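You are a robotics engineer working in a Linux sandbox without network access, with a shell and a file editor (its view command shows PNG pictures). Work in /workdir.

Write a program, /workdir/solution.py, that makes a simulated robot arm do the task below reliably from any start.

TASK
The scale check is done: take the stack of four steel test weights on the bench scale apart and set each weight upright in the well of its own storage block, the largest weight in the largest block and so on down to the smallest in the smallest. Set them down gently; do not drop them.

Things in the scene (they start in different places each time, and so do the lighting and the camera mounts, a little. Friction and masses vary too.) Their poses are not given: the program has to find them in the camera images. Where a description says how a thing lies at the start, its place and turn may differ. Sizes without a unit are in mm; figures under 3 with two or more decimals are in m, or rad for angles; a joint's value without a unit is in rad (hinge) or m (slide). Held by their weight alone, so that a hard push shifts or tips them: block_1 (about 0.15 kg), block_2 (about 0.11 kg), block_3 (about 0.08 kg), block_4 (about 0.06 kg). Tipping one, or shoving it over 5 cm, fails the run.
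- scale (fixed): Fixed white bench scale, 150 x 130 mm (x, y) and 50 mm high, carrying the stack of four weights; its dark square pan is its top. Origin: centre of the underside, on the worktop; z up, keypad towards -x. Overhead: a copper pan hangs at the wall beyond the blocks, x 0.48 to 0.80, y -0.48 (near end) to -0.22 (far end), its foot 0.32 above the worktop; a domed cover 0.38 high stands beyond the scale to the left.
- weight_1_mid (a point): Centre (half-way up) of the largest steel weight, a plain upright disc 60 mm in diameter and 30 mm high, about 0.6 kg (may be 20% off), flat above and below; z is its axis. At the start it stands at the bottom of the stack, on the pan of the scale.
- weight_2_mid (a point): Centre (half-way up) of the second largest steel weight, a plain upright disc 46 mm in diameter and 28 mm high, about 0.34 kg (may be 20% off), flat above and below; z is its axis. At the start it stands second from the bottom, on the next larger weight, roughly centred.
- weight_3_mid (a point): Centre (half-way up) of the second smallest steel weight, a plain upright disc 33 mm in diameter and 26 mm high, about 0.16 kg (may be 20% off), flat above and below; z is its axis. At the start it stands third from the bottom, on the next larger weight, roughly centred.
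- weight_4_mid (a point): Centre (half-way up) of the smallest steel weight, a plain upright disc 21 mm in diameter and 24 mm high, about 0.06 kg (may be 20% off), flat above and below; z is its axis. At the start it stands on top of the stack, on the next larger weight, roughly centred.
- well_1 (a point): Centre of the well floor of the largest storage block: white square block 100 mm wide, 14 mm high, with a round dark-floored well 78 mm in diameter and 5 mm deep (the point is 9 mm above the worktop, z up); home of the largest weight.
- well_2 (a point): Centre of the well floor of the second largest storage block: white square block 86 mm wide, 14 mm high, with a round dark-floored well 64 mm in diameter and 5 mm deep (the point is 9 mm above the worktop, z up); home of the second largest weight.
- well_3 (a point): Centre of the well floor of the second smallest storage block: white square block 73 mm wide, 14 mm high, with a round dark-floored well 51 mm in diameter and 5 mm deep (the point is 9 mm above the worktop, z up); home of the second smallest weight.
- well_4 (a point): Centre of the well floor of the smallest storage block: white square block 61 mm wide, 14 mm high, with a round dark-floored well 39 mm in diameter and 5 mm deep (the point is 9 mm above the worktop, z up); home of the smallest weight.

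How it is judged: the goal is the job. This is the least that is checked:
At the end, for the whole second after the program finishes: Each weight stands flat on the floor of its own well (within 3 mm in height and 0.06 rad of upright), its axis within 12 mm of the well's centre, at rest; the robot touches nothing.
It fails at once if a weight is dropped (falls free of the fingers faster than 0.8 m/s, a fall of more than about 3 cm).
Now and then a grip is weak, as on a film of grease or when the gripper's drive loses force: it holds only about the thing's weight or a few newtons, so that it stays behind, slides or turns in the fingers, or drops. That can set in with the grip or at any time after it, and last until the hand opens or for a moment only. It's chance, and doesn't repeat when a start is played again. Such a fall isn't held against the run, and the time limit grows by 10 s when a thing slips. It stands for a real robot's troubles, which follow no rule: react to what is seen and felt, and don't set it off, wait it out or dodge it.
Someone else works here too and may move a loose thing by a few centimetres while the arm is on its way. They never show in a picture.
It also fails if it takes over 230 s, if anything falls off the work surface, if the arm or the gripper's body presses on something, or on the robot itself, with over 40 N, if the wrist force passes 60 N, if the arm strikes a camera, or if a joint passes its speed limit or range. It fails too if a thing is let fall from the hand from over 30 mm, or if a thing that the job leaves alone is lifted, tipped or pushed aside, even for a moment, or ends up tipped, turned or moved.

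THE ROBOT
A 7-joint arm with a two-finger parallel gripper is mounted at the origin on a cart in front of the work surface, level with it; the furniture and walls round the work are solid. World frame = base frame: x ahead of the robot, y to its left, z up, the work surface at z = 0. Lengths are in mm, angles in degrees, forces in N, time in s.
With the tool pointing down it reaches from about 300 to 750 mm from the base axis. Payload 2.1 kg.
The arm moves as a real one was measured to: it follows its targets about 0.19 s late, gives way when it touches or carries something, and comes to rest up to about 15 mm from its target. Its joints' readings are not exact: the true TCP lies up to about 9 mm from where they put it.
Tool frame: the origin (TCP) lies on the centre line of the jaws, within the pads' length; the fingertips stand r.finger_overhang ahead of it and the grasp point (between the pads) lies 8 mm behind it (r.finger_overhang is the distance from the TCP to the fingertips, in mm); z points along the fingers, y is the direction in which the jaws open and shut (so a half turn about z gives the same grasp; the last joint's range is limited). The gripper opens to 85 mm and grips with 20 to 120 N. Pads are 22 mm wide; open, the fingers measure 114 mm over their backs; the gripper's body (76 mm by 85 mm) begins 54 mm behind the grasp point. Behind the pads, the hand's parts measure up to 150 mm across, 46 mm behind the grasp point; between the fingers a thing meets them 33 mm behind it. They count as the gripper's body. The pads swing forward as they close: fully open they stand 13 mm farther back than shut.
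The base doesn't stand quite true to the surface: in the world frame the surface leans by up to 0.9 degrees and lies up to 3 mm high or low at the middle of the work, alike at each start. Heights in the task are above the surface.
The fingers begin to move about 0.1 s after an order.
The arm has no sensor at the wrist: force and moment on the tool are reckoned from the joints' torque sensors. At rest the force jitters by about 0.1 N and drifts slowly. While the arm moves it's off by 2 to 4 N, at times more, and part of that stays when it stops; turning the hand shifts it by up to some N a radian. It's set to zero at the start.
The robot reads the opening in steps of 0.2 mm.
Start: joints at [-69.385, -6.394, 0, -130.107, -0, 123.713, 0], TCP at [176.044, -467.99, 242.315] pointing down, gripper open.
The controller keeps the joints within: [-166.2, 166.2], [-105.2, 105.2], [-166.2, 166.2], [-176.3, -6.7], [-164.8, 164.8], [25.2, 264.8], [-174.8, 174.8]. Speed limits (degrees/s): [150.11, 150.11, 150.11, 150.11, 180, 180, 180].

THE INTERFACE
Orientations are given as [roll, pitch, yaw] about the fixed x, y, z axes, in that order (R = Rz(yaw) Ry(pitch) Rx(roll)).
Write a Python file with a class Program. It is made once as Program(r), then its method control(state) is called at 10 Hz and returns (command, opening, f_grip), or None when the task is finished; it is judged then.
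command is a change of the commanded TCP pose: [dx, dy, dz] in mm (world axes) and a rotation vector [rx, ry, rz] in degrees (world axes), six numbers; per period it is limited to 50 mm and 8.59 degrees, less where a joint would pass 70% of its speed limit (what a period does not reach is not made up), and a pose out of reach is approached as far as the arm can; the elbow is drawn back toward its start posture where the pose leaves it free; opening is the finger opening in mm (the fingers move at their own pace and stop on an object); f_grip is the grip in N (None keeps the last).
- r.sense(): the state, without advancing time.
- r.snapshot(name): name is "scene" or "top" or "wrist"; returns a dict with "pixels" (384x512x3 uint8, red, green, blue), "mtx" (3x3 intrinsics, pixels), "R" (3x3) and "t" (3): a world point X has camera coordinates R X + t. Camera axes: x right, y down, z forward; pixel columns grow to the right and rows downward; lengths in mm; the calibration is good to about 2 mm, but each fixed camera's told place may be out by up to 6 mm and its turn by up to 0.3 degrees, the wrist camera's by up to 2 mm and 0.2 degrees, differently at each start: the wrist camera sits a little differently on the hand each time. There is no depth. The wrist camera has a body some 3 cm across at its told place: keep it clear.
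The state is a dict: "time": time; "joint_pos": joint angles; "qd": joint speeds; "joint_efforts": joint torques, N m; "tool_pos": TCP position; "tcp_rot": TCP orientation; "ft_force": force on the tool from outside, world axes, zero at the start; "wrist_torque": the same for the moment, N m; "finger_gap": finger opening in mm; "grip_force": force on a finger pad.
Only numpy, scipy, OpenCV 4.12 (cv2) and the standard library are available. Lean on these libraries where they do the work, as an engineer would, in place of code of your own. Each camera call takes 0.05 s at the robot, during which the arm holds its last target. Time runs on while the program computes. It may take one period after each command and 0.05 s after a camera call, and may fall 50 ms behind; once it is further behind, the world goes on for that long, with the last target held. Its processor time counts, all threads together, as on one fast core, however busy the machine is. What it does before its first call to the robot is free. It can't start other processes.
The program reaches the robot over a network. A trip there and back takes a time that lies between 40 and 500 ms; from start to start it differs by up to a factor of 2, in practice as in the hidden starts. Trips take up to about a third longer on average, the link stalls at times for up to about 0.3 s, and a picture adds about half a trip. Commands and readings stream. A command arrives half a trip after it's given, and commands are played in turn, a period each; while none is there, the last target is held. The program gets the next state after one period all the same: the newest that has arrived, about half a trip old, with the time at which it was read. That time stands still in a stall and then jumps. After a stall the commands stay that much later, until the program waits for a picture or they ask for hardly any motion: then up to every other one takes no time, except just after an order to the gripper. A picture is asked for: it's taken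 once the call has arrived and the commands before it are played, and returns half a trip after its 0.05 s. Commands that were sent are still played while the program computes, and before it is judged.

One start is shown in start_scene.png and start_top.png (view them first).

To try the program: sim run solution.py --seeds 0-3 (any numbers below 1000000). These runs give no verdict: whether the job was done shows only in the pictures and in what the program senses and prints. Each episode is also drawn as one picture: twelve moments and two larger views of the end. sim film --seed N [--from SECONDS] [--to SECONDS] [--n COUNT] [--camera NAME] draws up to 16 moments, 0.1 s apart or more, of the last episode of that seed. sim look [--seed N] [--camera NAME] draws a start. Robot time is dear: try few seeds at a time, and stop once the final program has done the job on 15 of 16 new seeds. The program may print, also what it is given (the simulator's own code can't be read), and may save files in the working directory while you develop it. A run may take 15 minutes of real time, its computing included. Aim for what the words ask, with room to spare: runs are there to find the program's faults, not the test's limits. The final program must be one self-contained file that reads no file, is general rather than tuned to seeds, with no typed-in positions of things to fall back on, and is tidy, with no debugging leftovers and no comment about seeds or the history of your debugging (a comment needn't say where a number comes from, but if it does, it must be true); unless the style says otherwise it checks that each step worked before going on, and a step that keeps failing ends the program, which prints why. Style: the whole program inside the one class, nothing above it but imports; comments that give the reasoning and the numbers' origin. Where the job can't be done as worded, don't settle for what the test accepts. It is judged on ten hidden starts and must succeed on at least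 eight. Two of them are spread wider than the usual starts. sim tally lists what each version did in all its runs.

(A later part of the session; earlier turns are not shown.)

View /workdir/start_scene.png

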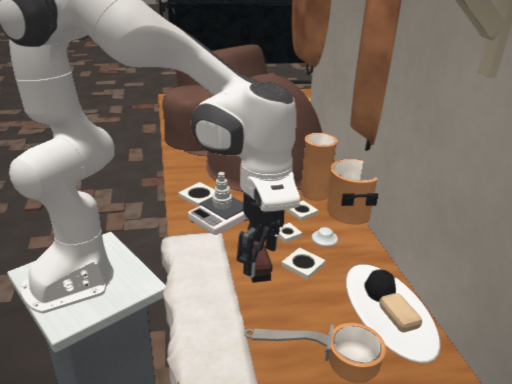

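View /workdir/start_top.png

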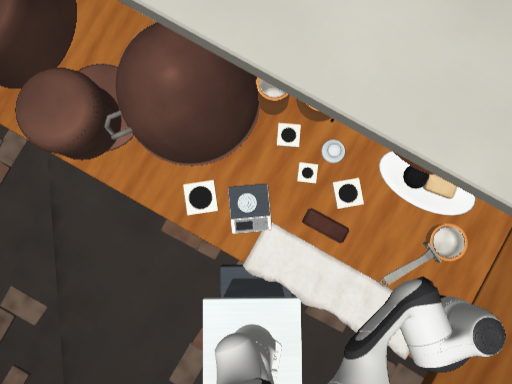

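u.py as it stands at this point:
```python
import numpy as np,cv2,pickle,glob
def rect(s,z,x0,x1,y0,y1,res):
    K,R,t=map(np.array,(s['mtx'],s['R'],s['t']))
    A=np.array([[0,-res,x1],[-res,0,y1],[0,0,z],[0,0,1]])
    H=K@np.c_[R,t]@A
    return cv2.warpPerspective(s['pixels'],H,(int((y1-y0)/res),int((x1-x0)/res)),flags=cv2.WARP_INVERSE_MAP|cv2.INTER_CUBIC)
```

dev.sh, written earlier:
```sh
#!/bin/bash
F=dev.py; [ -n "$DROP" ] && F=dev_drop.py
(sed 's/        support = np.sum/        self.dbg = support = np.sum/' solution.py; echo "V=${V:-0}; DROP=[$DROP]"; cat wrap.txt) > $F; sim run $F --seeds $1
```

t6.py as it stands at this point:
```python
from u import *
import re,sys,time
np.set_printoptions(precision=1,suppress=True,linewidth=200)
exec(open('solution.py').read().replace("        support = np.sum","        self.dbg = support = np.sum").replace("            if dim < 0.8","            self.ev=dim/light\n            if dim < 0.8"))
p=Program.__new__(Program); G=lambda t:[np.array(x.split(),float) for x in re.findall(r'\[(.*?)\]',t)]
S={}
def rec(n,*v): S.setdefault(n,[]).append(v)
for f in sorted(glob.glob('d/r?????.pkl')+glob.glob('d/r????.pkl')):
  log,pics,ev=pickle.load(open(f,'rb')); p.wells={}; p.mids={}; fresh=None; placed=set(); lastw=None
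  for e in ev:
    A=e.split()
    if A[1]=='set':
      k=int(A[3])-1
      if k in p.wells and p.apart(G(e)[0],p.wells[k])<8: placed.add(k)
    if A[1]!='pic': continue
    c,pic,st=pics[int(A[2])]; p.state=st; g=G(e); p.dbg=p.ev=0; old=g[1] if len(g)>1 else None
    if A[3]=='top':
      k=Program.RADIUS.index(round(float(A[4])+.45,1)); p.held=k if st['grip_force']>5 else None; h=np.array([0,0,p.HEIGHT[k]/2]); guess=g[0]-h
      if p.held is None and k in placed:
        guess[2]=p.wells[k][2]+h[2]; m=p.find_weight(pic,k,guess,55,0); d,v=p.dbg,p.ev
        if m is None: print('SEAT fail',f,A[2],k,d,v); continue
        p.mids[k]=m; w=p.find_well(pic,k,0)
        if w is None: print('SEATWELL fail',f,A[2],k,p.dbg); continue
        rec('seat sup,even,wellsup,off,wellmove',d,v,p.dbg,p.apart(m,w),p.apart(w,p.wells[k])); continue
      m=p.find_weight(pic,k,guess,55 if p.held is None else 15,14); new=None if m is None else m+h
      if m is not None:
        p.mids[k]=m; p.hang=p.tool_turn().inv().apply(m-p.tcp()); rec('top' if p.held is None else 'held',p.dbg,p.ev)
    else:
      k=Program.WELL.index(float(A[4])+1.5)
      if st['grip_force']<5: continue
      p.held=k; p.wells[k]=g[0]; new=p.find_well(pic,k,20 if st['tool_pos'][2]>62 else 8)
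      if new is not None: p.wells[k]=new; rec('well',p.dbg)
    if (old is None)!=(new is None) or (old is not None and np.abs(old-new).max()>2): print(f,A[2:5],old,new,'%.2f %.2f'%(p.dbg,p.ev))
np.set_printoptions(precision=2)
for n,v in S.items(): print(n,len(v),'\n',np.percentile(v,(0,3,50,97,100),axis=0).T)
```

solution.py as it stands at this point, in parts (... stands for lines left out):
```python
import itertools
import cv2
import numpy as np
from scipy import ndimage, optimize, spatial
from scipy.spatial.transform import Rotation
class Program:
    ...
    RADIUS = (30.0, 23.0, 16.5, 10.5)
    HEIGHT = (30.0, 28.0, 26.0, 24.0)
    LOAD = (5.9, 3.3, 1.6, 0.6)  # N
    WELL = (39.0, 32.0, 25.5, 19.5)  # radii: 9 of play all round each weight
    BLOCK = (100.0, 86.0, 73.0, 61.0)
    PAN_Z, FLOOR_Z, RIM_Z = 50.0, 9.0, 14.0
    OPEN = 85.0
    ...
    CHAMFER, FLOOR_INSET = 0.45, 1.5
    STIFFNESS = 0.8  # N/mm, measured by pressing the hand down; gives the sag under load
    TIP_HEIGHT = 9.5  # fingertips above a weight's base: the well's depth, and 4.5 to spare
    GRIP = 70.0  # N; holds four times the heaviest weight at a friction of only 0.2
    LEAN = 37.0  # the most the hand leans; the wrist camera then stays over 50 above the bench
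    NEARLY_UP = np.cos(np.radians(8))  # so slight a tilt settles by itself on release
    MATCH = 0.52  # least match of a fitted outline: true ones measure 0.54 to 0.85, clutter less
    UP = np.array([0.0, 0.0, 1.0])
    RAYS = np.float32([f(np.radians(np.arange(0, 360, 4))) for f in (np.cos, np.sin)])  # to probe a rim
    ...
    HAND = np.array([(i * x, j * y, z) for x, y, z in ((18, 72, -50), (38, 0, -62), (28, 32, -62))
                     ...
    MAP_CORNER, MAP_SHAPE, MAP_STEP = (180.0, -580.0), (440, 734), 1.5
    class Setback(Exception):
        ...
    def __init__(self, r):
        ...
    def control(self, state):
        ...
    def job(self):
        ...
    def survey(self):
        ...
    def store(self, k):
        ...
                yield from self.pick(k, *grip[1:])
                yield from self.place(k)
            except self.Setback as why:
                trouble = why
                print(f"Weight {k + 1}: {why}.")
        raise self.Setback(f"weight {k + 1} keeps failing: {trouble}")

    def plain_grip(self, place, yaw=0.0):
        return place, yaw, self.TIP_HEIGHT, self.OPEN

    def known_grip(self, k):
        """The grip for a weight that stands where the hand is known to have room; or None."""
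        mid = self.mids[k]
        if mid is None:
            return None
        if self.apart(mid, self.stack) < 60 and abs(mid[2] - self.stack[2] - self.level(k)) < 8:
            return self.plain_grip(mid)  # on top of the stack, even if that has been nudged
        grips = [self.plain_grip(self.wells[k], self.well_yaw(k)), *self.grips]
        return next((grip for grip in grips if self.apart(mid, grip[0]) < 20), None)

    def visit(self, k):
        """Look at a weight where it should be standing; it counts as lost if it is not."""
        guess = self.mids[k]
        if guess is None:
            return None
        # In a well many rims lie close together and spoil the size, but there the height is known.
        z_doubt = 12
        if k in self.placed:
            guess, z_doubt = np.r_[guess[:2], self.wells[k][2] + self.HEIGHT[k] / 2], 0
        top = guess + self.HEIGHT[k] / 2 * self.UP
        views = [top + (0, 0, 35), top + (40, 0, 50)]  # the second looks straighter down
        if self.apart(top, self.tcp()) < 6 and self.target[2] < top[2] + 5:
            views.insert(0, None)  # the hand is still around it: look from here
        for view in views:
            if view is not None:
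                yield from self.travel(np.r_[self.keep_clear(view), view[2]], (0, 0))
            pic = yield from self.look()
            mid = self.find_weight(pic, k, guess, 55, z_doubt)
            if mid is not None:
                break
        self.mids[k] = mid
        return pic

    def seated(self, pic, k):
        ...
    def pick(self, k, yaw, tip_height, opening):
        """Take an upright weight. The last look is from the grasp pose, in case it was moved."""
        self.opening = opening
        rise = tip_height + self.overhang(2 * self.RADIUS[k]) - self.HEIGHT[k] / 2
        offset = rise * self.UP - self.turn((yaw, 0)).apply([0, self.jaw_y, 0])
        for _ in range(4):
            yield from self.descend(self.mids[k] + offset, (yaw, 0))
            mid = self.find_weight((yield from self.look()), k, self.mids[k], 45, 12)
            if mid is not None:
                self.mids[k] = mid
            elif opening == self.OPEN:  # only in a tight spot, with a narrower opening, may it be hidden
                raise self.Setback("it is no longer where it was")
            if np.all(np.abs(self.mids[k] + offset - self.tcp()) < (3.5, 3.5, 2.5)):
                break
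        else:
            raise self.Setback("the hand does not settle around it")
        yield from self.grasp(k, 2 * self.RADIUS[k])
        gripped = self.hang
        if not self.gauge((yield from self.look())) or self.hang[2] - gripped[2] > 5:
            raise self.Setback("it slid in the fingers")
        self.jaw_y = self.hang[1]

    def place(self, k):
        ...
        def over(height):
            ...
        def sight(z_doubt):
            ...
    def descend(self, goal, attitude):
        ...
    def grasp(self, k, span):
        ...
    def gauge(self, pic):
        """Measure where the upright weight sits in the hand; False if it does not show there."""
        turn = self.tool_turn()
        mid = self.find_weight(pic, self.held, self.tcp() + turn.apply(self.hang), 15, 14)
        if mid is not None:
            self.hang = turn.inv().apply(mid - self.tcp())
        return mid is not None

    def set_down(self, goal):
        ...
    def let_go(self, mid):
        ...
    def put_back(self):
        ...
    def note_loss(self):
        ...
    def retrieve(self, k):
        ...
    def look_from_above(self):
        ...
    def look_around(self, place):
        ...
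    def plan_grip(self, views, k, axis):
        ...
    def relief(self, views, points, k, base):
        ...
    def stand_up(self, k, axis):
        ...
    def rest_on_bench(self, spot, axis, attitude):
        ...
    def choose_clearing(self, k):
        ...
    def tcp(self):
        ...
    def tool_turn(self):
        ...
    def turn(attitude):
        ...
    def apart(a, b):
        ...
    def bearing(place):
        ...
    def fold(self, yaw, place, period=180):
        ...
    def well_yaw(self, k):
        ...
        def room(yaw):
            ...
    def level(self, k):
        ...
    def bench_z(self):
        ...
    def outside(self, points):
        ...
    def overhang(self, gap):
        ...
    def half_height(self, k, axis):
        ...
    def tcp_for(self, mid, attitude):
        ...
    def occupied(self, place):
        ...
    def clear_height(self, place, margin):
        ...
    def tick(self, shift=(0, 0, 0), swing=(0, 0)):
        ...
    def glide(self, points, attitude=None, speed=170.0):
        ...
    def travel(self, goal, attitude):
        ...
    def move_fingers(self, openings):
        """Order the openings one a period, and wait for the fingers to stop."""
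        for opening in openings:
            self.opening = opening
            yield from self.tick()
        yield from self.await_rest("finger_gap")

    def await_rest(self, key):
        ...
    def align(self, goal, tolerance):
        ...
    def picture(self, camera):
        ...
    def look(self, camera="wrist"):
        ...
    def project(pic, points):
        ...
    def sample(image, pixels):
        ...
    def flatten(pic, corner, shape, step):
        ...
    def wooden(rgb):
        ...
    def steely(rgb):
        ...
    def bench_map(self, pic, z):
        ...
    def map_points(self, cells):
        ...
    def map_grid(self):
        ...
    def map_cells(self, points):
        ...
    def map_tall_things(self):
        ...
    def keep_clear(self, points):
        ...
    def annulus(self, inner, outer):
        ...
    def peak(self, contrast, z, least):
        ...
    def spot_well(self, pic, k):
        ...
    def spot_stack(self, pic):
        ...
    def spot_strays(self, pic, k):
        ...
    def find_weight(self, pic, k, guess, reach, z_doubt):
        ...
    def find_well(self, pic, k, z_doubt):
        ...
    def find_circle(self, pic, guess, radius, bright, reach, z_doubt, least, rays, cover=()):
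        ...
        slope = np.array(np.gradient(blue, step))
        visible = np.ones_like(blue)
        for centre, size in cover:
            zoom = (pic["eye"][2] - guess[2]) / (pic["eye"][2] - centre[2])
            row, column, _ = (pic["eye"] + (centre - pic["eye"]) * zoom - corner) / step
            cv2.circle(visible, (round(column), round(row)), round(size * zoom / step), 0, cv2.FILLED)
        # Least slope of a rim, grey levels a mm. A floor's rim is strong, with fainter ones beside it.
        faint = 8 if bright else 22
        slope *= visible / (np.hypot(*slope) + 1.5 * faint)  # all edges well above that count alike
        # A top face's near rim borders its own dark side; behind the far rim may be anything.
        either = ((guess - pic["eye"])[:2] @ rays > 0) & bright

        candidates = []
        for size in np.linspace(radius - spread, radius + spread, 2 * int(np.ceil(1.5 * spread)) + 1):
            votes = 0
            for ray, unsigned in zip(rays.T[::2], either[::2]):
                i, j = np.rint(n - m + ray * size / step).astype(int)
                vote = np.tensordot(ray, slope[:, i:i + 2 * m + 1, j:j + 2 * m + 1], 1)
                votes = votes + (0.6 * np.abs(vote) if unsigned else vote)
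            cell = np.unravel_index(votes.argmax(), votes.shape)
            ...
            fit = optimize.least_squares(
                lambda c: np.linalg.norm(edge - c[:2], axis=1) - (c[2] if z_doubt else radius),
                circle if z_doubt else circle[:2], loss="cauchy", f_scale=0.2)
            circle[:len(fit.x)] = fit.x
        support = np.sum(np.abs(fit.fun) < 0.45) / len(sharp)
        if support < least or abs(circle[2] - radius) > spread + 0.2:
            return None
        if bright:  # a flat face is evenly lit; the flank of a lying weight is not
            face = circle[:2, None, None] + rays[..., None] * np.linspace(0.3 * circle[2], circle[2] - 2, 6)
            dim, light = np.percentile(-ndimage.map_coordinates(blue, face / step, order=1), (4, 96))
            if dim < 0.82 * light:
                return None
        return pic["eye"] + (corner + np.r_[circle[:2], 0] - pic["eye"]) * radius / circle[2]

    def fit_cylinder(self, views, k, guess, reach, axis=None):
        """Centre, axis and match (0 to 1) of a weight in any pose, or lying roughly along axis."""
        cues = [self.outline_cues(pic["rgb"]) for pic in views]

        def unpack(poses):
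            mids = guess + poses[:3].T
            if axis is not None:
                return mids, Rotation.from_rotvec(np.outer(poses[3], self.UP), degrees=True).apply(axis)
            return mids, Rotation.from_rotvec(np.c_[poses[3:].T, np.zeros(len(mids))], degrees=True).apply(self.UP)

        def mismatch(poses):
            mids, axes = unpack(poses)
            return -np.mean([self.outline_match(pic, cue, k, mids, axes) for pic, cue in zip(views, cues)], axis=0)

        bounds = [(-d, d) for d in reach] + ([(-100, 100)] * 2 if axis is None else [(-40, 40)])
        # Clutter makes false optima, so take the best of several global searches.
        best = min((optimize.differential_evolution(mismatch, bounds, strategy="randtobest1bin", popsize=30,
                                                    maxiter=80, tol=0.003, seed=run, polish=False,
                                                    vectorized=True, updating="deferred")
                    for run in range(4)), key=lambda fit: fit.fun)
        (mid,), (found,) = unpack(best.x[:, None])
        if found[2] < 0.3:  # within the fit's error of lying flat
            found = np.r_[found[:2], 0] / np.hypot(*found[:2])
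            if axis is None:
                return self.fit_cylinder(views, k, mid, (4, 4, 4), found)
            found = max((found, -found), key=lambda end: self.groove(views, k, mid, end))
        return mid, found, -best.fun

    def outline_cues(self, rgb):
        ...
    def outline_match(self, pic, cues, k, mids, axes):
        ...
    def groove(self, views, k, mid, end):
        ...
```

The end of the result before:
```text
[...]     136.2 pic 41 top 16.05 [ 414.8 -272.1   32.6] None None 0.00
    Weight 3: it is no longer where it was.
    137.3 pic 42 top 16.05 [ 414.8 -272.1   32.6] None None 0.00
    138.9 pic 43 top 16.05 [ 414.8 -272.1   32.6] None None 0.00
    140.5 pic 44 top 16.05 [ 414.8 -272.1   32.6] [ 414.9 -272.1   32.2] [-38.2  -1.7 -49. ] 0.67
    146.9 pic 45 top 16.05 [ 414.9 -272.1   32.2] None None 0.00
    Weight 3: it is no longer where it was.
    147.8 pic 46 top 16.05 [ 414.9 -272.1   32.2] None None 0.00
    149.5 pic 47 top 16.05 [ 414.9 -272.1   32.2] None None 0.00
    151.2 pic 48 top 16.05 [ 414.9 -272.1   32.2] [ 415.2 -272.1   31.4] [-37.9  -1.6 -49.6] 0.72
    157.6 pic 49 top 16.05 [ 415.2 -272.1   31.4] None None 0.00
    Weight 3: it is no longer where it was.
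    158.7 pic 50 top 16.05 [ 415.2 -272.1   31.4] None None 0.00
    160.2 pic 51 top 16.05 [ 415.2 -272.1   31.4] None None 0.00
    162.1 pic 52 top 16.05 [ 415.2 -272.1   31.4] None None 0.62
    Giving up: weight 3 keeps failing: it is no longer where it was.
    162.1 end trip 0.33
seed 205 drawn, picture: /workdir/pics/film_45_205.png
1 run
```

```bash
cd /workdir; python3 -c "
from u import *
log,pics,ev=pickle.load(open('d/r718.pkl','rb'))
def c(i,x,y,h=56): return cv2.resize(pics[i][1]['rgb'][y-h:y+h,x-h:x+h,::-1],(448,448),interpolation=cv2.INTER_CUBIC)
a=[c(7,255,215),c(14,255,260),c(21,255,260),c(23,255,255),c(24,255,235),c(25,255,260)]
cv2.imwrite('m.png',np.vstack([np.hstack(a[i:i+3]) for i in range(0,6,3)]))
print(pics[21][1]['rgb'][215:300:2,253,2])
"
```

View /workdir/m.png

```text
[213 213 180 175 180 183 184 185 221 215 183 209 217 213 211 216 217 218
 216 213 219 209 211 212 212 217 213 209 209 211 207 209 210 210 207 207
 203 193  81  57  55  54  56]
```

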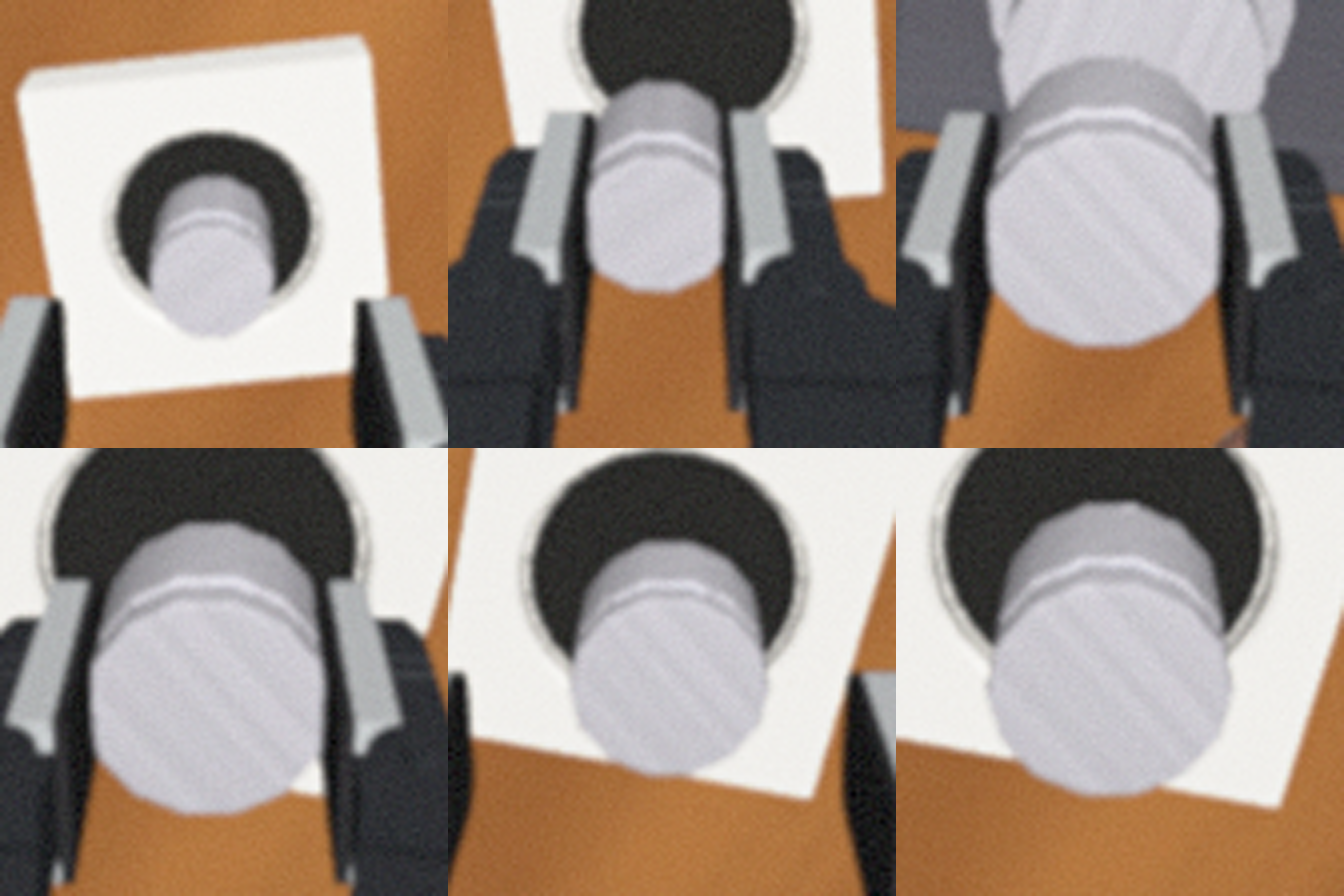

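```bash
cd /workdir; python3 - <<'E'
exec(open('ed.py').read())
rep("faint = 8 if bright else 22","faint = 5 if bright else 22")
rep("borders its own dark side","borders its own darker flank")
sect("        candidates = []\n        for size","        if bright:  # a flat face",'''        def locate(size):
            """The circle of this size that has most edges facing along its rays."""
            votes = 0
            for ray, unsigned in zip(rays.T[::2], either[::2]):
                i, j = np.rint(n - m + ray * size / step).astype(int)
                vote = np.tensordot(ray, slope[:, i:i + 2 * m + 1, j:j + 2 * m + 1], 1)
                votes = votes + (0.6 * np.abs(vote) if unsigned else vote)
            return np.r_[np.add(np.unravel_index(votes.argmax(), votes.shape), n - m) * step, size]

        def refine(circle):
            """Fit to the steepest point of each ray; the robust loss ignores what hides the rim."""
            offsets = np.linspace(-1.0, 1.0, 21)
            for _ in range(3):
                spokes = circle[:2, None, None] + rays[..., None] * (circle[2] + offsets)
                rise = np.gradient(ndimage.map_coordinates(spline, spokes / step, prefilter=False), offsets, axis=1)
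                rise[either] = np.abs(rise[either])
                steepest = rise.argmax(1)
                sharp = (rise.max(1) > faint) & (steepest > 0) & (steepest < len(offsets) - 1)
                sharp &= ndimage.map_coordinates(visible, spokes.mean(2) / step, order=0) > 0
                if sharp.mean() < least:
                    return None
                edge = spokes[:, sharp, steepest[sharp]].T
                fit = optimize.least_squares(
                    lambda c: np.linalg.norm(edge - c[:2], axis=1) - (c[2] if z_doubt else radius),
                    circle if z_doubt else circle[:2], loss="cauchy", f_scale=0.2)
                circle[:len(fit.x)] = fit.x
            support = np.sum(np.abs(fit.fun) < 0.45) / len(sharp)
            if support < least or abs(circle[2] - radius) > spread + 0.2:
                return None
            return np.sum(np.exp(-(fit.fun / 0.35) ** 2)), circle

        # The groove under a weight's rim mimics a slightly larger circle, but fits it less closely.
        spline = ndimage.spline_filter(blue)
        sizes = np.linspace(radius - spread, radius + spread, 2 * int(np.ceil(1.5 * spread)) + 1)
        fits = [fit for fit in (refine(locate(size)) for size in sizes) if fit]
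        if not fits:
            return None
        circle = max(fits, key=lambda fit: fit[0])[1]
''')
rep('''        mid = self.find_weight(pic, self.held, self.tcp() + turn.apply(self.hang), 15, 14)
''','''        # It can slide down but not up, so search from 4 above its last place to 14 below.
        mid = self.find_weight(pic, self.held, self.tcp() + turn.apply(self.hang) - 5 * self.UP, 15, 9)
''')
rep('''            mid = self.find_weight(pic, k, guess, 55, z_doubt)
''','''            mid = self.find_weight(pic, k, guess, 55, z_doubt)
            if mid is None and k in self.placed:  # in flat light the rim fades, but the outline shows
                mid, _, match = self.fit_cylinder([pic], k, guess, (12, 12, 0.5), self.UP)
                mid = mid if match > self.MATCH else None
''')
rep("or lying roughly along axis.","or with its axis roughly as given.")
rep('''        self.opening = opening
        rise =''','''        self.opening = opening
        # A narrower opening marks a tight spot. There the height is known, and the view may be poor.
        tight = opening < self.OPEN
        rise =''')
rep("self.mids[k], 45, 12)","self.mids[k], 45, 0 if tight else 12)")
rep("            elif opening == self.OPEN:  # only in a tight spot, with a narrower opening, may it be hidden\n","            elif not tight:\n")
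rep("[self.plain_grip(self.wells[k], self.well_yaw(k)), *self.grips]","[(self.wells[k], self.well_yaw(k), self.TIP_HEIGHT, 2 * self.RADIUS[k] + 22), *self.grips]")
rep('''    def plain_grip(self, place, yaw=0.0):
        return place, yaw,''','''    def plain_grip(self, place):
        return place, 0.0,''')
save()
E
sed -i "s/glob.glob('d\/r????.pkl')/glob.glob('d\/r????.pkl')+glob.glob('d\/r???.pkl')/; s/replace(\"        support = np.sum\",\"        self.dbg = support = np.sum\")/replace('        circle = max(fits','        self.dbg=max(f[0] for f in fits)\/rays.shape[1]; circle = max(fits')/" t6.py; python3 t6.py
python3 - <<'E'
from u import *
from solution import Program
p=Program.__new__(Program)
for t,i,k,g in (('718',7,3,[603.8,-173.4,16]),('718',8,3,[603.8,-173.4,16]),('718',24,2,[405.6,-270.5,16.1]),('43785',15,3,[545.6,303.3,22.9]),('57365',16,3,[425,-176,10]),('57365',17,3,[425,-176,10])):
    print(t,i,p.fit_cylinder([pickle.load(open('d/r%s.pkl'%t,'rb'))[1][i][1]],k,np.array(g),(12,12,.5),p.UP))
E
```

```text
d/r57365.pkl ['11', 'top', '10.05'] [542.6 -45.4  15.9] None 0.00 0.00
d/r57365.pkl ['16', 'top', '10.05'] [ 422.4 -176.5    9.9] None 0.00 0.00
d/r57365.pkl ['17', 'top', '10.05'] [ 423.2 -176.     9.3] None 0.00 0.00
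d/r71571.pkl ['16', 'top', '16.05'] [507.6 -70.1  21.9] None 0.66 0.51
d/r71571.pkl ['17', 'top', '16.05'] [507.6 -69.9  22. ] None 0.64 0.51
SEAT fail d/r718.pkl 8 3 0 0
d/r718.pkl ['16', 'top', '10.05'] None [ 604.7 -174.4   47.4] 0.88 0.98
SEAT fail d/r718.pkl 18 3 0 0
d/r718.pkl ['21', 'top', '16.05'] [491.4 -26.9 165.6] [500.7 -27.3 154.2] 0.81 0.95
d/r718.pkl ['22', 'top', '16.05'] [ 418.5 -271.5   89. ] [ 427.7 -271.8   77.2] 0.85 0.95
d/r718.pkl ['23', 'top', '16.05'] [ 405.  -270.5   49.2] [ 414.3 -271.    37.3] 0.80 0.95
d/r7470.pkl ['10', 'top', '16.05'] [464.1 -15.7 165.6] [473.8 -15.7 153.6] 0.83 0.95
top 174 
 [[0.71 0.74 0.83 0.9  0.92]
 [0.91 0.94 0.95 0.98 0.98]]
held 211 
 [[0.6  0.74 0.86 0.94 0.96]
 [0.87 0.93 0.96 0.98 0.99]]
well 134 
 [[0.34 0.45 0.56 0.95 0.97]]
seat sup,even,wellsup,off,wellmove 141 
 [[0.41 0.45 0.6  0.74 0.78]
 [0.91 0.93 0.95 0.98 0.99]
 [0.43 0.49 0.58 0.65 0.68]
 [0.04 0.24 1.77 9.13 9.21]
 [0.03 0.11 0.37 1.48 1.54]]
718 7 (array([ 606.8373679 , -174.10904113,   15.5775559 ]), array([0., 0., 1.]), np.float64(0.7518915079513598))
718 8 (array([ 605.60756777, -174.96193584,   15.52126773]), array([0., 0., 1.]), np.float64(0.790326508849091))
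718 24 (array([ 416.47149851, -270.48397736,   15.62159112]), array([0., 0., 1.]), np.float64(0.7021157905120561))
43785 15 (array([548.69163412, 304.20176291,  22.43348274]), array([0., 0., 1.]), np.float64(0.5731422087487321))
57365 16 (array([ 420.68448405, -176.22962583,   10.48130968]), array([0., 0., 1.]), np.float64(0.6078605678090385))
57365 17 (array([ 420.96549582, -175.79731669,    9.55773335]), array([0., 0., 1.]), np.float64(0.5934358789675598))
```

```bash
cd /workdir; python3 - <<'E'
exec(open('ed.py').read())
rep("mid = mid if match > self.MATCH else None","mid = mid if match > 0.65 else None  # in one view a lying weight can reach 0.6")
save()
E
awk 'length>120' solution.py; sim run solution.py --seeds 205; sim run solution.py --seeds 300-307 | grep -v drawn
```

```text
seed 205: ran (153.0 s, 0.97 s of it while the program computed)
  peaks (forces smoothed over 0.04 s; joint_speed as a share of its limit): {'wrist_N': 8.26, 'joint_speed': 0.21}; upsets: ['block_1 was moved 21 mm at 59.8 s']
  printed:
    Weight 4: the grip is weak.
    Weight 4 stands 0.1 mm from its well's centre.
    Weight 3: the grip is weak.
    Weight 3 stands 1.1 mm from its well's centre.
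    Weight 2: the grip is weak.
    Weight 2 stands 1.4 mm from its well's centre.
    Weight 1 stands 1.9 mm from its well's centre.
    All four weights stand in their wells.
seed 205 drawn, picture: /workdir/pics/film_46_205.png
1 run
seed 300: ran (130.94 s, 0.92 s of it while the program computed)
  peaks (forces smoothed over 0.04 s; joint_speed as a share of its limit): {'wrist_N': 8.5, 'joint_speed': 0.24}; upsets: ['block_1 was moved 15 mm at 17.7 s']
  printed:
    Weight 4 stands 0.4 mm from its well's centre.
    Weight 3 stands 0.6 mm from its well's centre.
    Weight 2 stands 1.9 mm from its well's centre.
    Weight 1 stands 1.6 mm from its well's centre.
    All four weights stand in their wells.
seed 301: ran (138.97 s, 0.98 s of it while the program computed)
  peaks (forces smoothed over 0.04 s; joint_speed as a share of its limit): {'wrist_N': 8.39, 'joint_speed': 0.25}; upsets: ['block_1 was moved 23 mm at 8.2 s']
  printed:
    Weight 4 stands 2.3 mm from its well's centre.
    Weight 3 stands 1.6 mm from its well's centre.
    Weight 2: the grip is weak.
    Weight 2 stands 1.0 mm from its well's centre.
    Weight 1: the grip is weak.
    Weight 1 stands 0.8 mm from its well's centre.
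    All four weights stand in their wells.
seed 302: ran (119.0 s, 0.97 s of it while the program computed)
  peaks (forces smoothed over 0.04 s; joint_speed as a share of its limit): {'wrist_N': 8.13, 'joint_speed': 0.25}; upsets: ['block_1 was moved 35 mm at 4.8 s']
  printed:
    Weight 4 stands 0.6 mm from its well's centre.
    Weight 3 stands 0.6 mm from its well's centre.
    Weight 2 stands 2.4 mm from its well's centre.
    Weight 1 stands 2.8 mm from its well's centre.
    All four weights stand in their wells.
seed 303: ran (127.19 s, 0.96 s of it while the program computed)
  peaks (forces smoothed over 0.04 s; joint_speed as a share of its limit): {'wrist_N': 8.4, 'joint_speed': 0.23}
  printed:
    Weight 4 stands 1.3 mm from its well's centre.
    Weight 3 stands 1.1 mm from its well's centre.
    Weight 2 stands 1.6 mm from its well's centre.
    Weight 1 stands 1.1 mm from its well's centre.
    All four weights stand in their wells.
seed 304: ran (136.52 s, 0.91 s of it while the program computed)
  peaks (forces smoothed over 0.04 s; joint_speed as a share of its limit): {'wrist_N': 7.75, 'joint_speed': 0.27}
  printed:
    Weight 4 stands 3.3 mm from its well's centre.
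    Weight 3 stands 2.3 mm from its well's centre.
    Weight 2 stands 1.7 mm from its well's centre.
    Weight 1 stands 2.1 mm from its well's centre.
    All four weights stand in their wells.
seed 305: ran (145.17 s, 0.96 s of it while the program computed)
  peaks (forces smoothed over 0.04 s; joint_speed as a share of its limit): {'wrist_N': 8.73, 'joint_speed': 0.31}; upsets: ['block_1 was moved 32 mm at 3.0 s']
  printed:
    Weight 4: the grip is weak.
    Weight 4 stands 0.4 mm from its well's centre.
    Weight 3 stands 1.5 mm from its well's centre.
    Weight 2 stands 1.6 mm from its well's centre.
    Weight 1 stands 3.1 mm from its well's centre.
    All four weights stand in their wells.
seed 306: ran (126.92 s, 0.96 s of it while the program computed)
  peaks (forces smoothed over 0.04 s; joint_speed as a share of its limit): {'wrist_N': 8.79, 'joint_speed': 0.19}; upsets: ['block_1 was moved 31 mm at 1.7 s']
  printed:
    Weight 4: the grip is weak.
    Weight 4 stands 0.3 mm from its well's centre.
    Weight 3 stands 1.6 mm from its well's centre.
    Weight 2 stands 2.5 mm from its well's centre.
    Weight 1 stands 3.7 mm from its well's centre.
    All four weights stand in their wells.
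seed 307: ran (127.46 s, 1.02 s of it while the program computed)
  peaks (forces smoothed over 0.04 s; joint_speed as a share of its limit): {'wrist_N': 9.52, 'joint_speed': 0.19}
  printed:
    Weight 4 stands 0.8 mm from its well's centre.
    Weight 3 stands 1.3 mm from its well's centre.
    Weight 2 stands 2.5 mm from its well's centre.
    Weight 1 stands 2.2 mm from its well's centre.
    All four weights stand in their wells.
8 run
```

```bash
cd /workdir; sim run solution.py --seeds 308-315 | grep -v drawn; python3 -c "
import cv2,glob,numpy as np
a=[cv2.putText(cv2.resize(cv2.imread(glob.glob('pics/film_*_%d.png'%s)[0])[675:],(660,248),interpolation=cv2.INTER_AREA),str(s),(5,20),0,.7,(0,255,0),2) for s in range(300,316)]
a+=[a[0]*0]*2
cv2.imwrite('m.png',np.vstack([np.hstack(a[i:i+3]) for i in range(0,18,3)]))"; sim tally | tail -30
```

View /workdir/m.png

```text
seed 308: ran (117.8 s, 1.01 s of it while the program computed)
  peaks (forces smoothed over 0.04 s; joint_speed as a share of its limit): {'wrist_N': 8.39, 'joint_speed': 0.22}; upsets: ['block_1 was moved 21 mm at 9.7 s']
  printed:
    Weight 4 stands 0.6 mm from its well's centre.
    Weight 3 stands 1.5 mm from its well's centre.
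    Weight 2 stands 2.2 mm from its well's centre.
    Weight 1 stands 2.3 mm from its well's centre.
    All four weights stand in their wells.
seed 309: ran (137.12 s, 1.01 s of it while the program computed)
  peaks (forces smoothed over 0.04 s; joint_speed as a share of its limit): {'wrist_N': 8.8, 'joint_speed': 0.25}
  printed:
    Weight 4: the grip is weak.
    Weight 4 stands 0.0 mm from its well's centre.
    Weight 3 stands 1.0 mm from its well's centre.
    Weight 2 stands 1.3 mm from its well's centre.
    Weight 1 stands 2.2 mm from its well's centre.
    All four weights stand in their wells.
seed 310: ran (159.84 s, 1.02 s of it while the program computed)
  peaks (forces smoothed over 0.04 s; joint_speed as a share of its limit): {'wrist_N': 7.59, 'joint_speed': 0.24}
  printed:
    Weight 4: the grip is weak.
    Weight 4 stands 1.3 mm from its well's centre.
    Weight 3: the grip is weak.
    Weight 3 stands 1.4 mm from its well's centre.
    Weight 2: the grip is weak.
    Weight 2 stands 1.1 mm from its well's centre.
    Weight 1 stands 1.8 mm from its well's centre.
    All four weights stand in their wells.
seed 311: ran (123.61 s, 0.99 s of it while the program computed)
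  peaks (forces smoothed over 0.04 s; joint_speed as a share of its limit): {'wrist_N': 9.08, 'joint_speed': 0.28}
  printed:
    Weight 4 stands 0.3 mm from its well's centre.
    Weight 3 stands 0.1 mm from its well's centre.
    Weight 2 stands 1.4 mm from its well's centre.
    Weight 1 stands 2.1 mm from its well's centre.
    All four weights stand in their wells.
seed 312: ran (121.84 s, 1.12 s of it while the program computed)
  peaks (forces smoothed over 0.04 s; joint_speed as a share of its limit): {'wrist_N': 9.01, 'joint_speed': 0.26}; upsets: ['block_1 was moved 31 mm at 17.2 s']
  printed:
    Weight 4 stands 0.1 mm from its well's centre.
    Weight 3 stands 0.5 mm from its well's centre.
    Weight 2 stands 1.5 mm from its well's centre.
    Weight 1 stands 3.0 mm from its well's centre.
    All four weights stand in their wells.
seed 313: ran (127.14 s, 0.96 s of it while the program computed)
  peaks (forces smoothed over 0.04 s; joint_speed as a share of its limit): {'wrist_N': 8.01, 'joint_speed': 0.27}; upsets: ['block_1 was moved 16 mm at 9.2 s']
  printed:
    Weight 4 stands 1.5 mm from its well's centre.
    Weight 3 stands 0.3 mm from its well's centre.
    Weight 2 stands 3.4 mm from its well's centre.
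    Weight 1 stands 2.0 mm from its well's centre.
    All four weights stand in their wells.
seed 314: ran (184.81 s, 1.19 s of it while the program computed)
  peaks (forces smoothed over 0.04 s; joint_speed as a share of its limit): {'wrist_N': 8.68, 'joint_speed': 0.2}; upsets: ['block_1 was moved 18 mm at 8.6 s']
  printed:
    Weight 4: the grip is weak.
    Weight 4 stands 0.3 mm from its well's centre.
    Weight 3 stands 1.4 mm from its well's centre.
    Weight 2: the grip is weak.
    Weight 2: it slipped out of the fingers.
    Weight 2 stands 0.2 mm from its well's centre.
    Weight 1: the grip is weak.
    Weight 1: the hand is held up by something.
    Weight 1 stands 0.8 mm from its well's centre.
    All four weights stand in their wells.
seed 315: ran (147.07 s, 0.99 s of it while the program computed)
  peaks (forces smoothed over 0.04 s; joint_speed as a share of its limit): {'wrist_N': 8.23, 'joint_speed': 0.28}
  printed:
    Weight 4 stands 1.1 mm from its well's centre.
    Weight 3: the grip is weak.
    Weight 3 stands 0.5 mm from its well's centre.
    Weight 2 stands 1.8 mm from its well's centre.
    Weight 1 stands 2.8 mm from its well's centre.
    All four weights stand in their wells.
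8 run
versions 1-4: 9 runs
version 5, dev.py: 1 runs, on seeds 3; peak wrist force 10 N, highest fall 0 mm, largest shift of a thing to be left alone 0 mm
version 6, dev_drop.py: 3 runs, on seeds 8-10; peak wrist force 32 N, highest fall 90 mm, largest shift of a thing to be left alone 0 mm
version 7, dev_drop.py: 4 runs, on seeds 11-14; peak wrist force 24 N, highest fall 127 mm, largest shift of a thing to be left alone 0 mm
version 8, dev_drop.py: 3 runs, on seeds 11-13; peak wrist force 25 N, highest fall 104 mm, largest shift of a thing to be left alone 0 mm
version 9, dev.py: 6 runs, on seeds 20-25; peak wrist force 10 N, highest fall 0 mm, largest shift of a thing to be left alone 0 mm
version 10, dev_drop.py: 1 runs, on seeds 11; peak wrist force 28 N, highest fall 93 mm, largest shift of a thing to be left alone 0 mm
version 11, dev.py: 2 runs, on seeds 24-25; peak wrist force 9 N, highest fall 0 mm, largest shift of a thing to be left alone 0 mm
version 12, dev.py: 3 runs, on seeds 105,111,122; peak wrist force 9 N, highest fall 0 mm, largest shift of a thing to be left alone 0 mm
version 13, dev_drop.py: 4 runs, on seeds 14-17; peak wrist force 25 N, highest fall 104 mm, largest shift of a thing to be left alone 3 mm
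version 14, solution.py: 8 runs, on seeds 200-207; peak wrist force 10 N, highest fall 0 mm, largest shift of a thing to be left alone 0 mm
version 15, dev.py: 1 runs, on seeds 205; peak wrist force 7 N, highest fall 0 mm, largest shift of a thing to be left alone 0 mm
version 16, solution.py as it stands: 17 runs, on seeds 205,300-315; peak wrist force 10 N, highest fall 0 mm, largest shift of a thing to be left alone 0 mm
```

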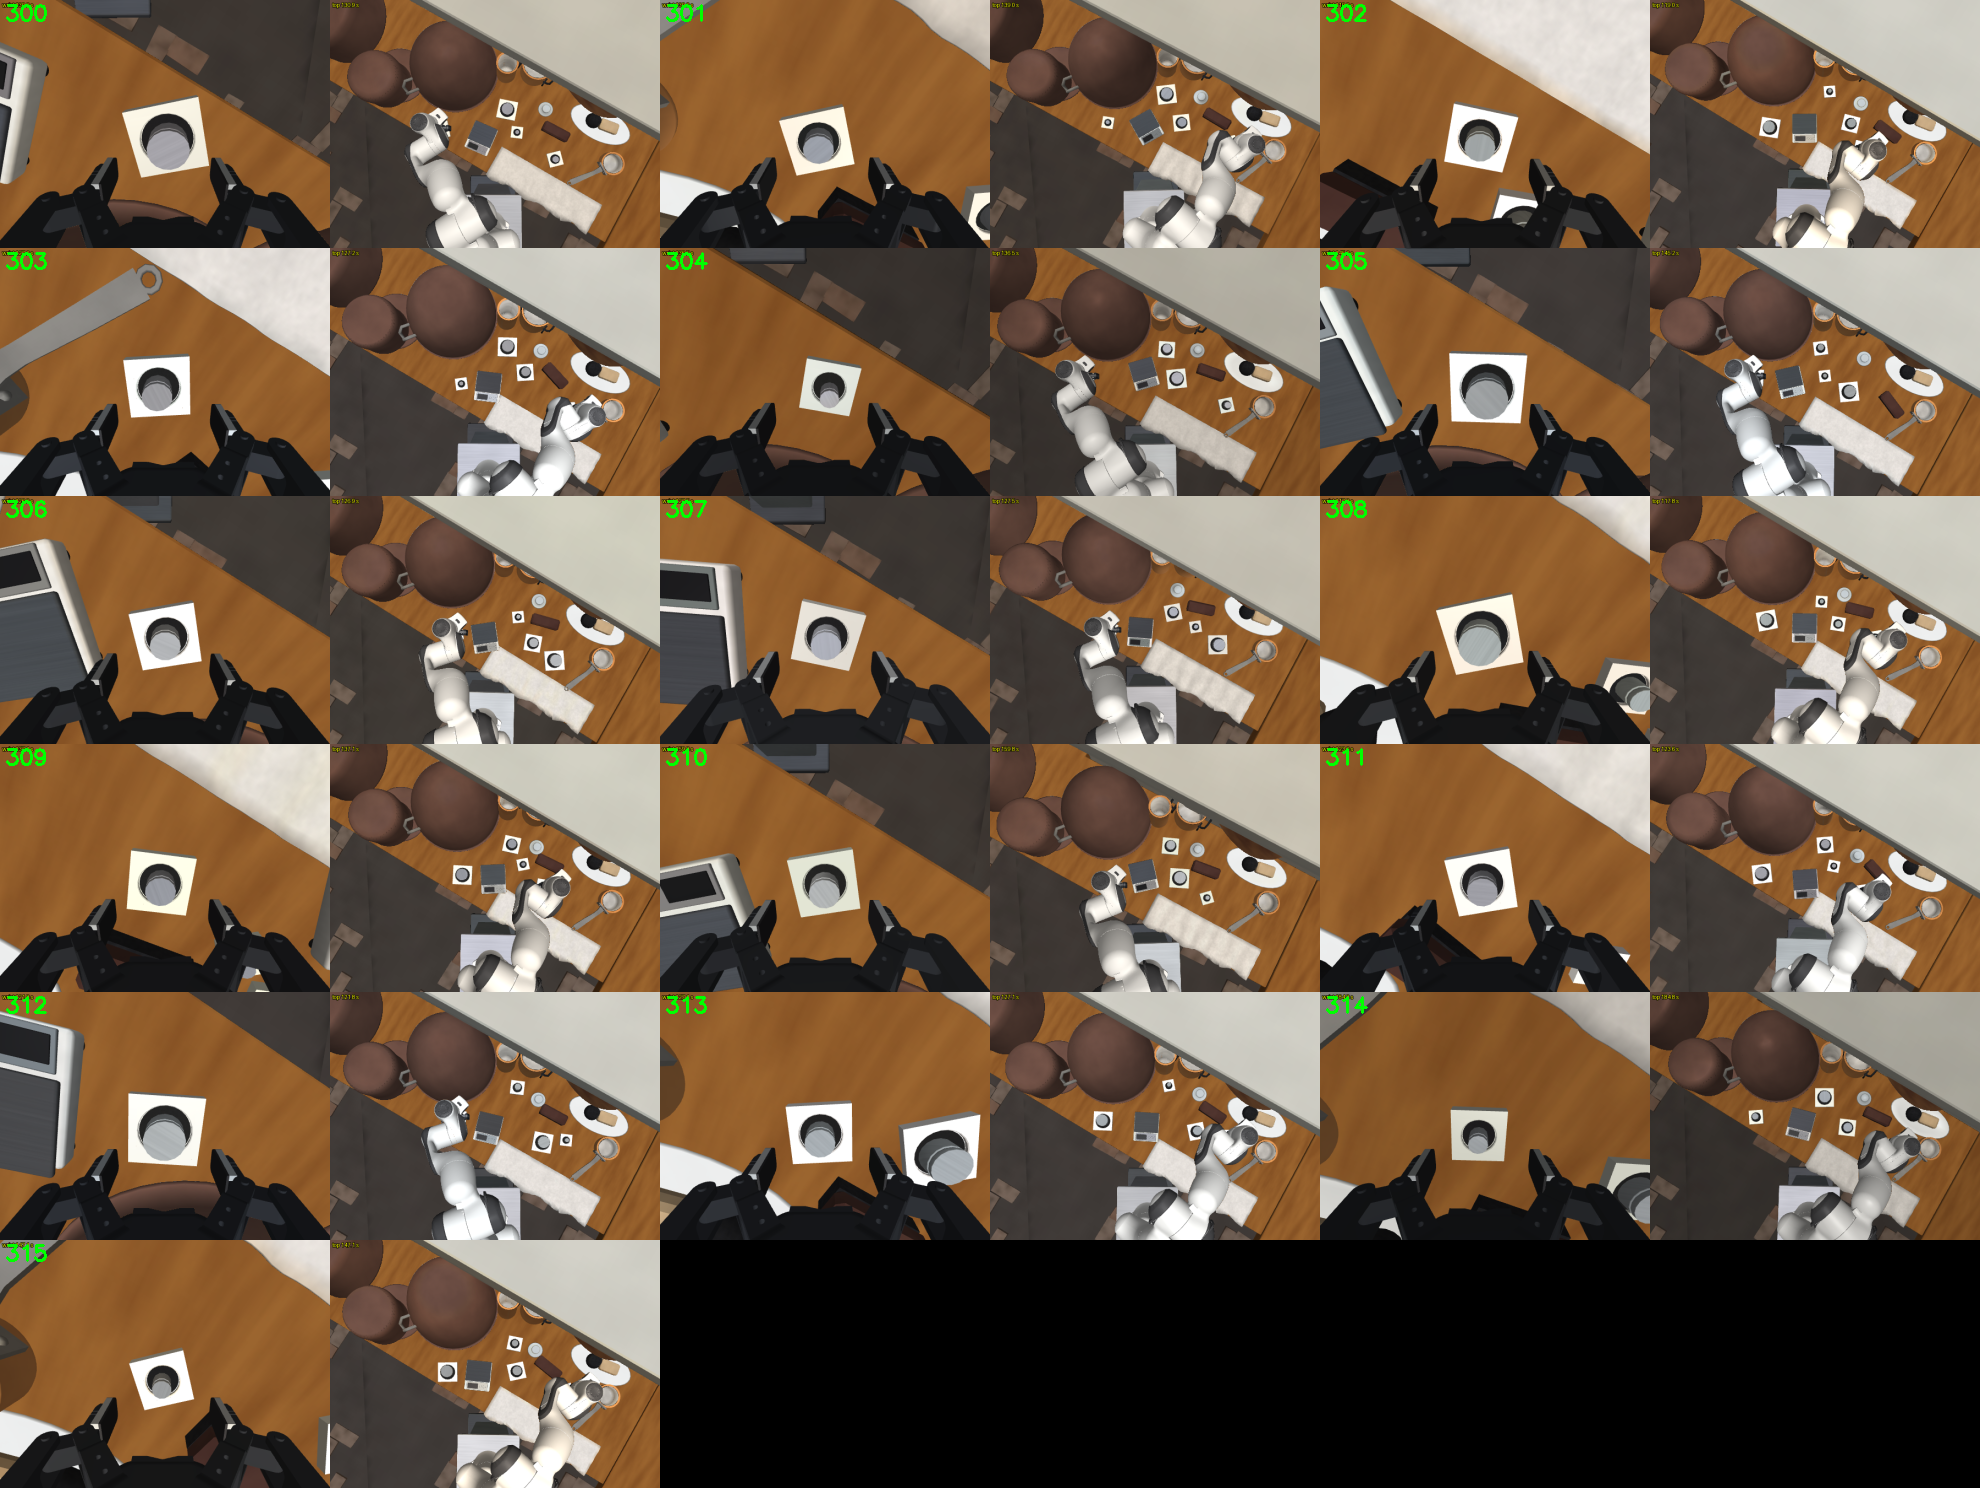

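```bash
cd /workdir; f=$(sim film --seed 314 --from 122 --to 159.5 --n 16 --camera wrist | awk '{print $2}'); cp $f m.png; mkdir -p devtools; mv p0.py p1.py t[1-6].py u.py v1.py ed.py ev.py cy.py show.py grip.py dev.py dev_drop.py dev.sh wrap.txt looks.txt o.txt d devtools/; ls; grep -nE "open\(|pickle|dbg|seed" solution.py; sim tally | tail -1
```

View /workdir/m.png

```text
devtools
m.png
pics
solution.py
start_scene.png
start_top.png
922:                                                    maxiter=80, tol=0.003, seed=run, polish=False,
version 16, solution.py as it stands: 17 runs, on seeds 205,300-315; peak wrist force 10 N, highest fall 0 mm, largest shift of a thing to be left alone 0 mm
```

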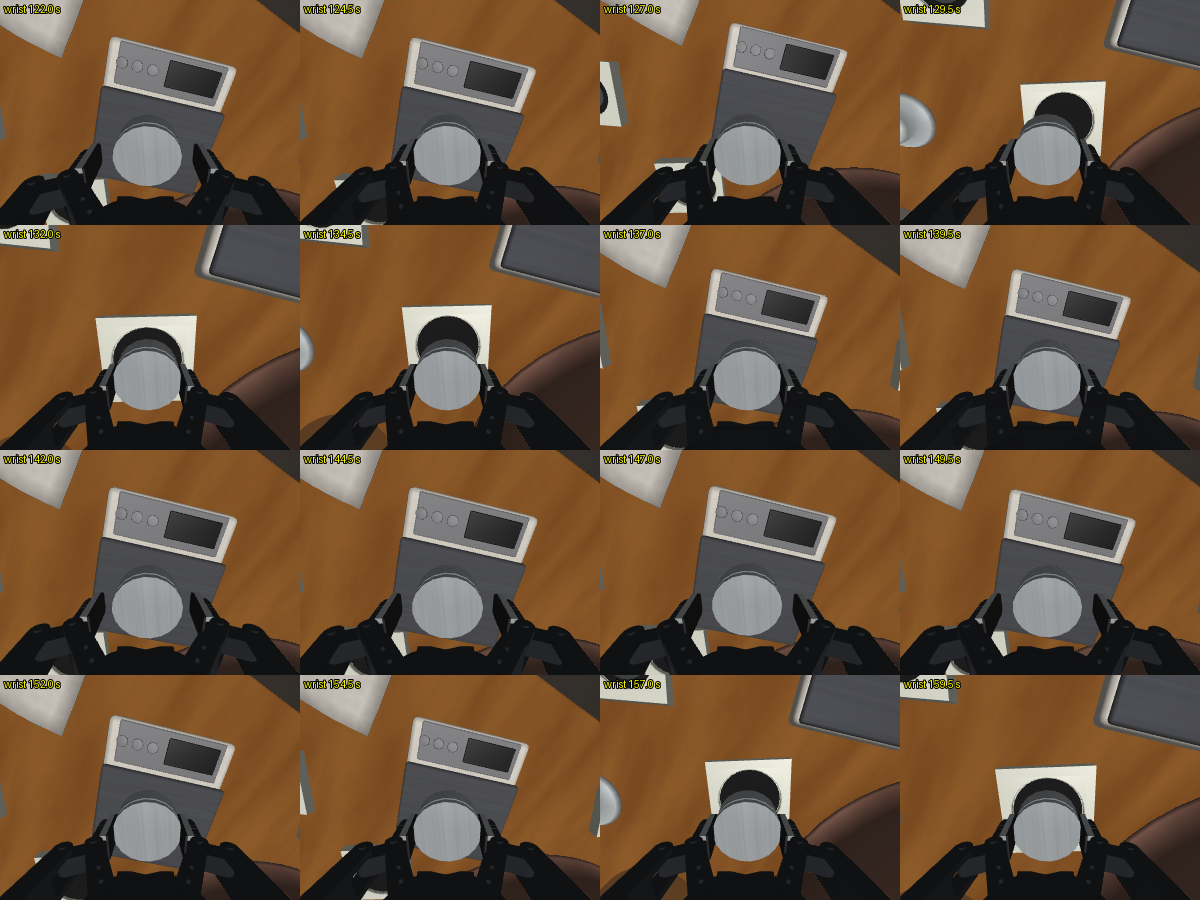

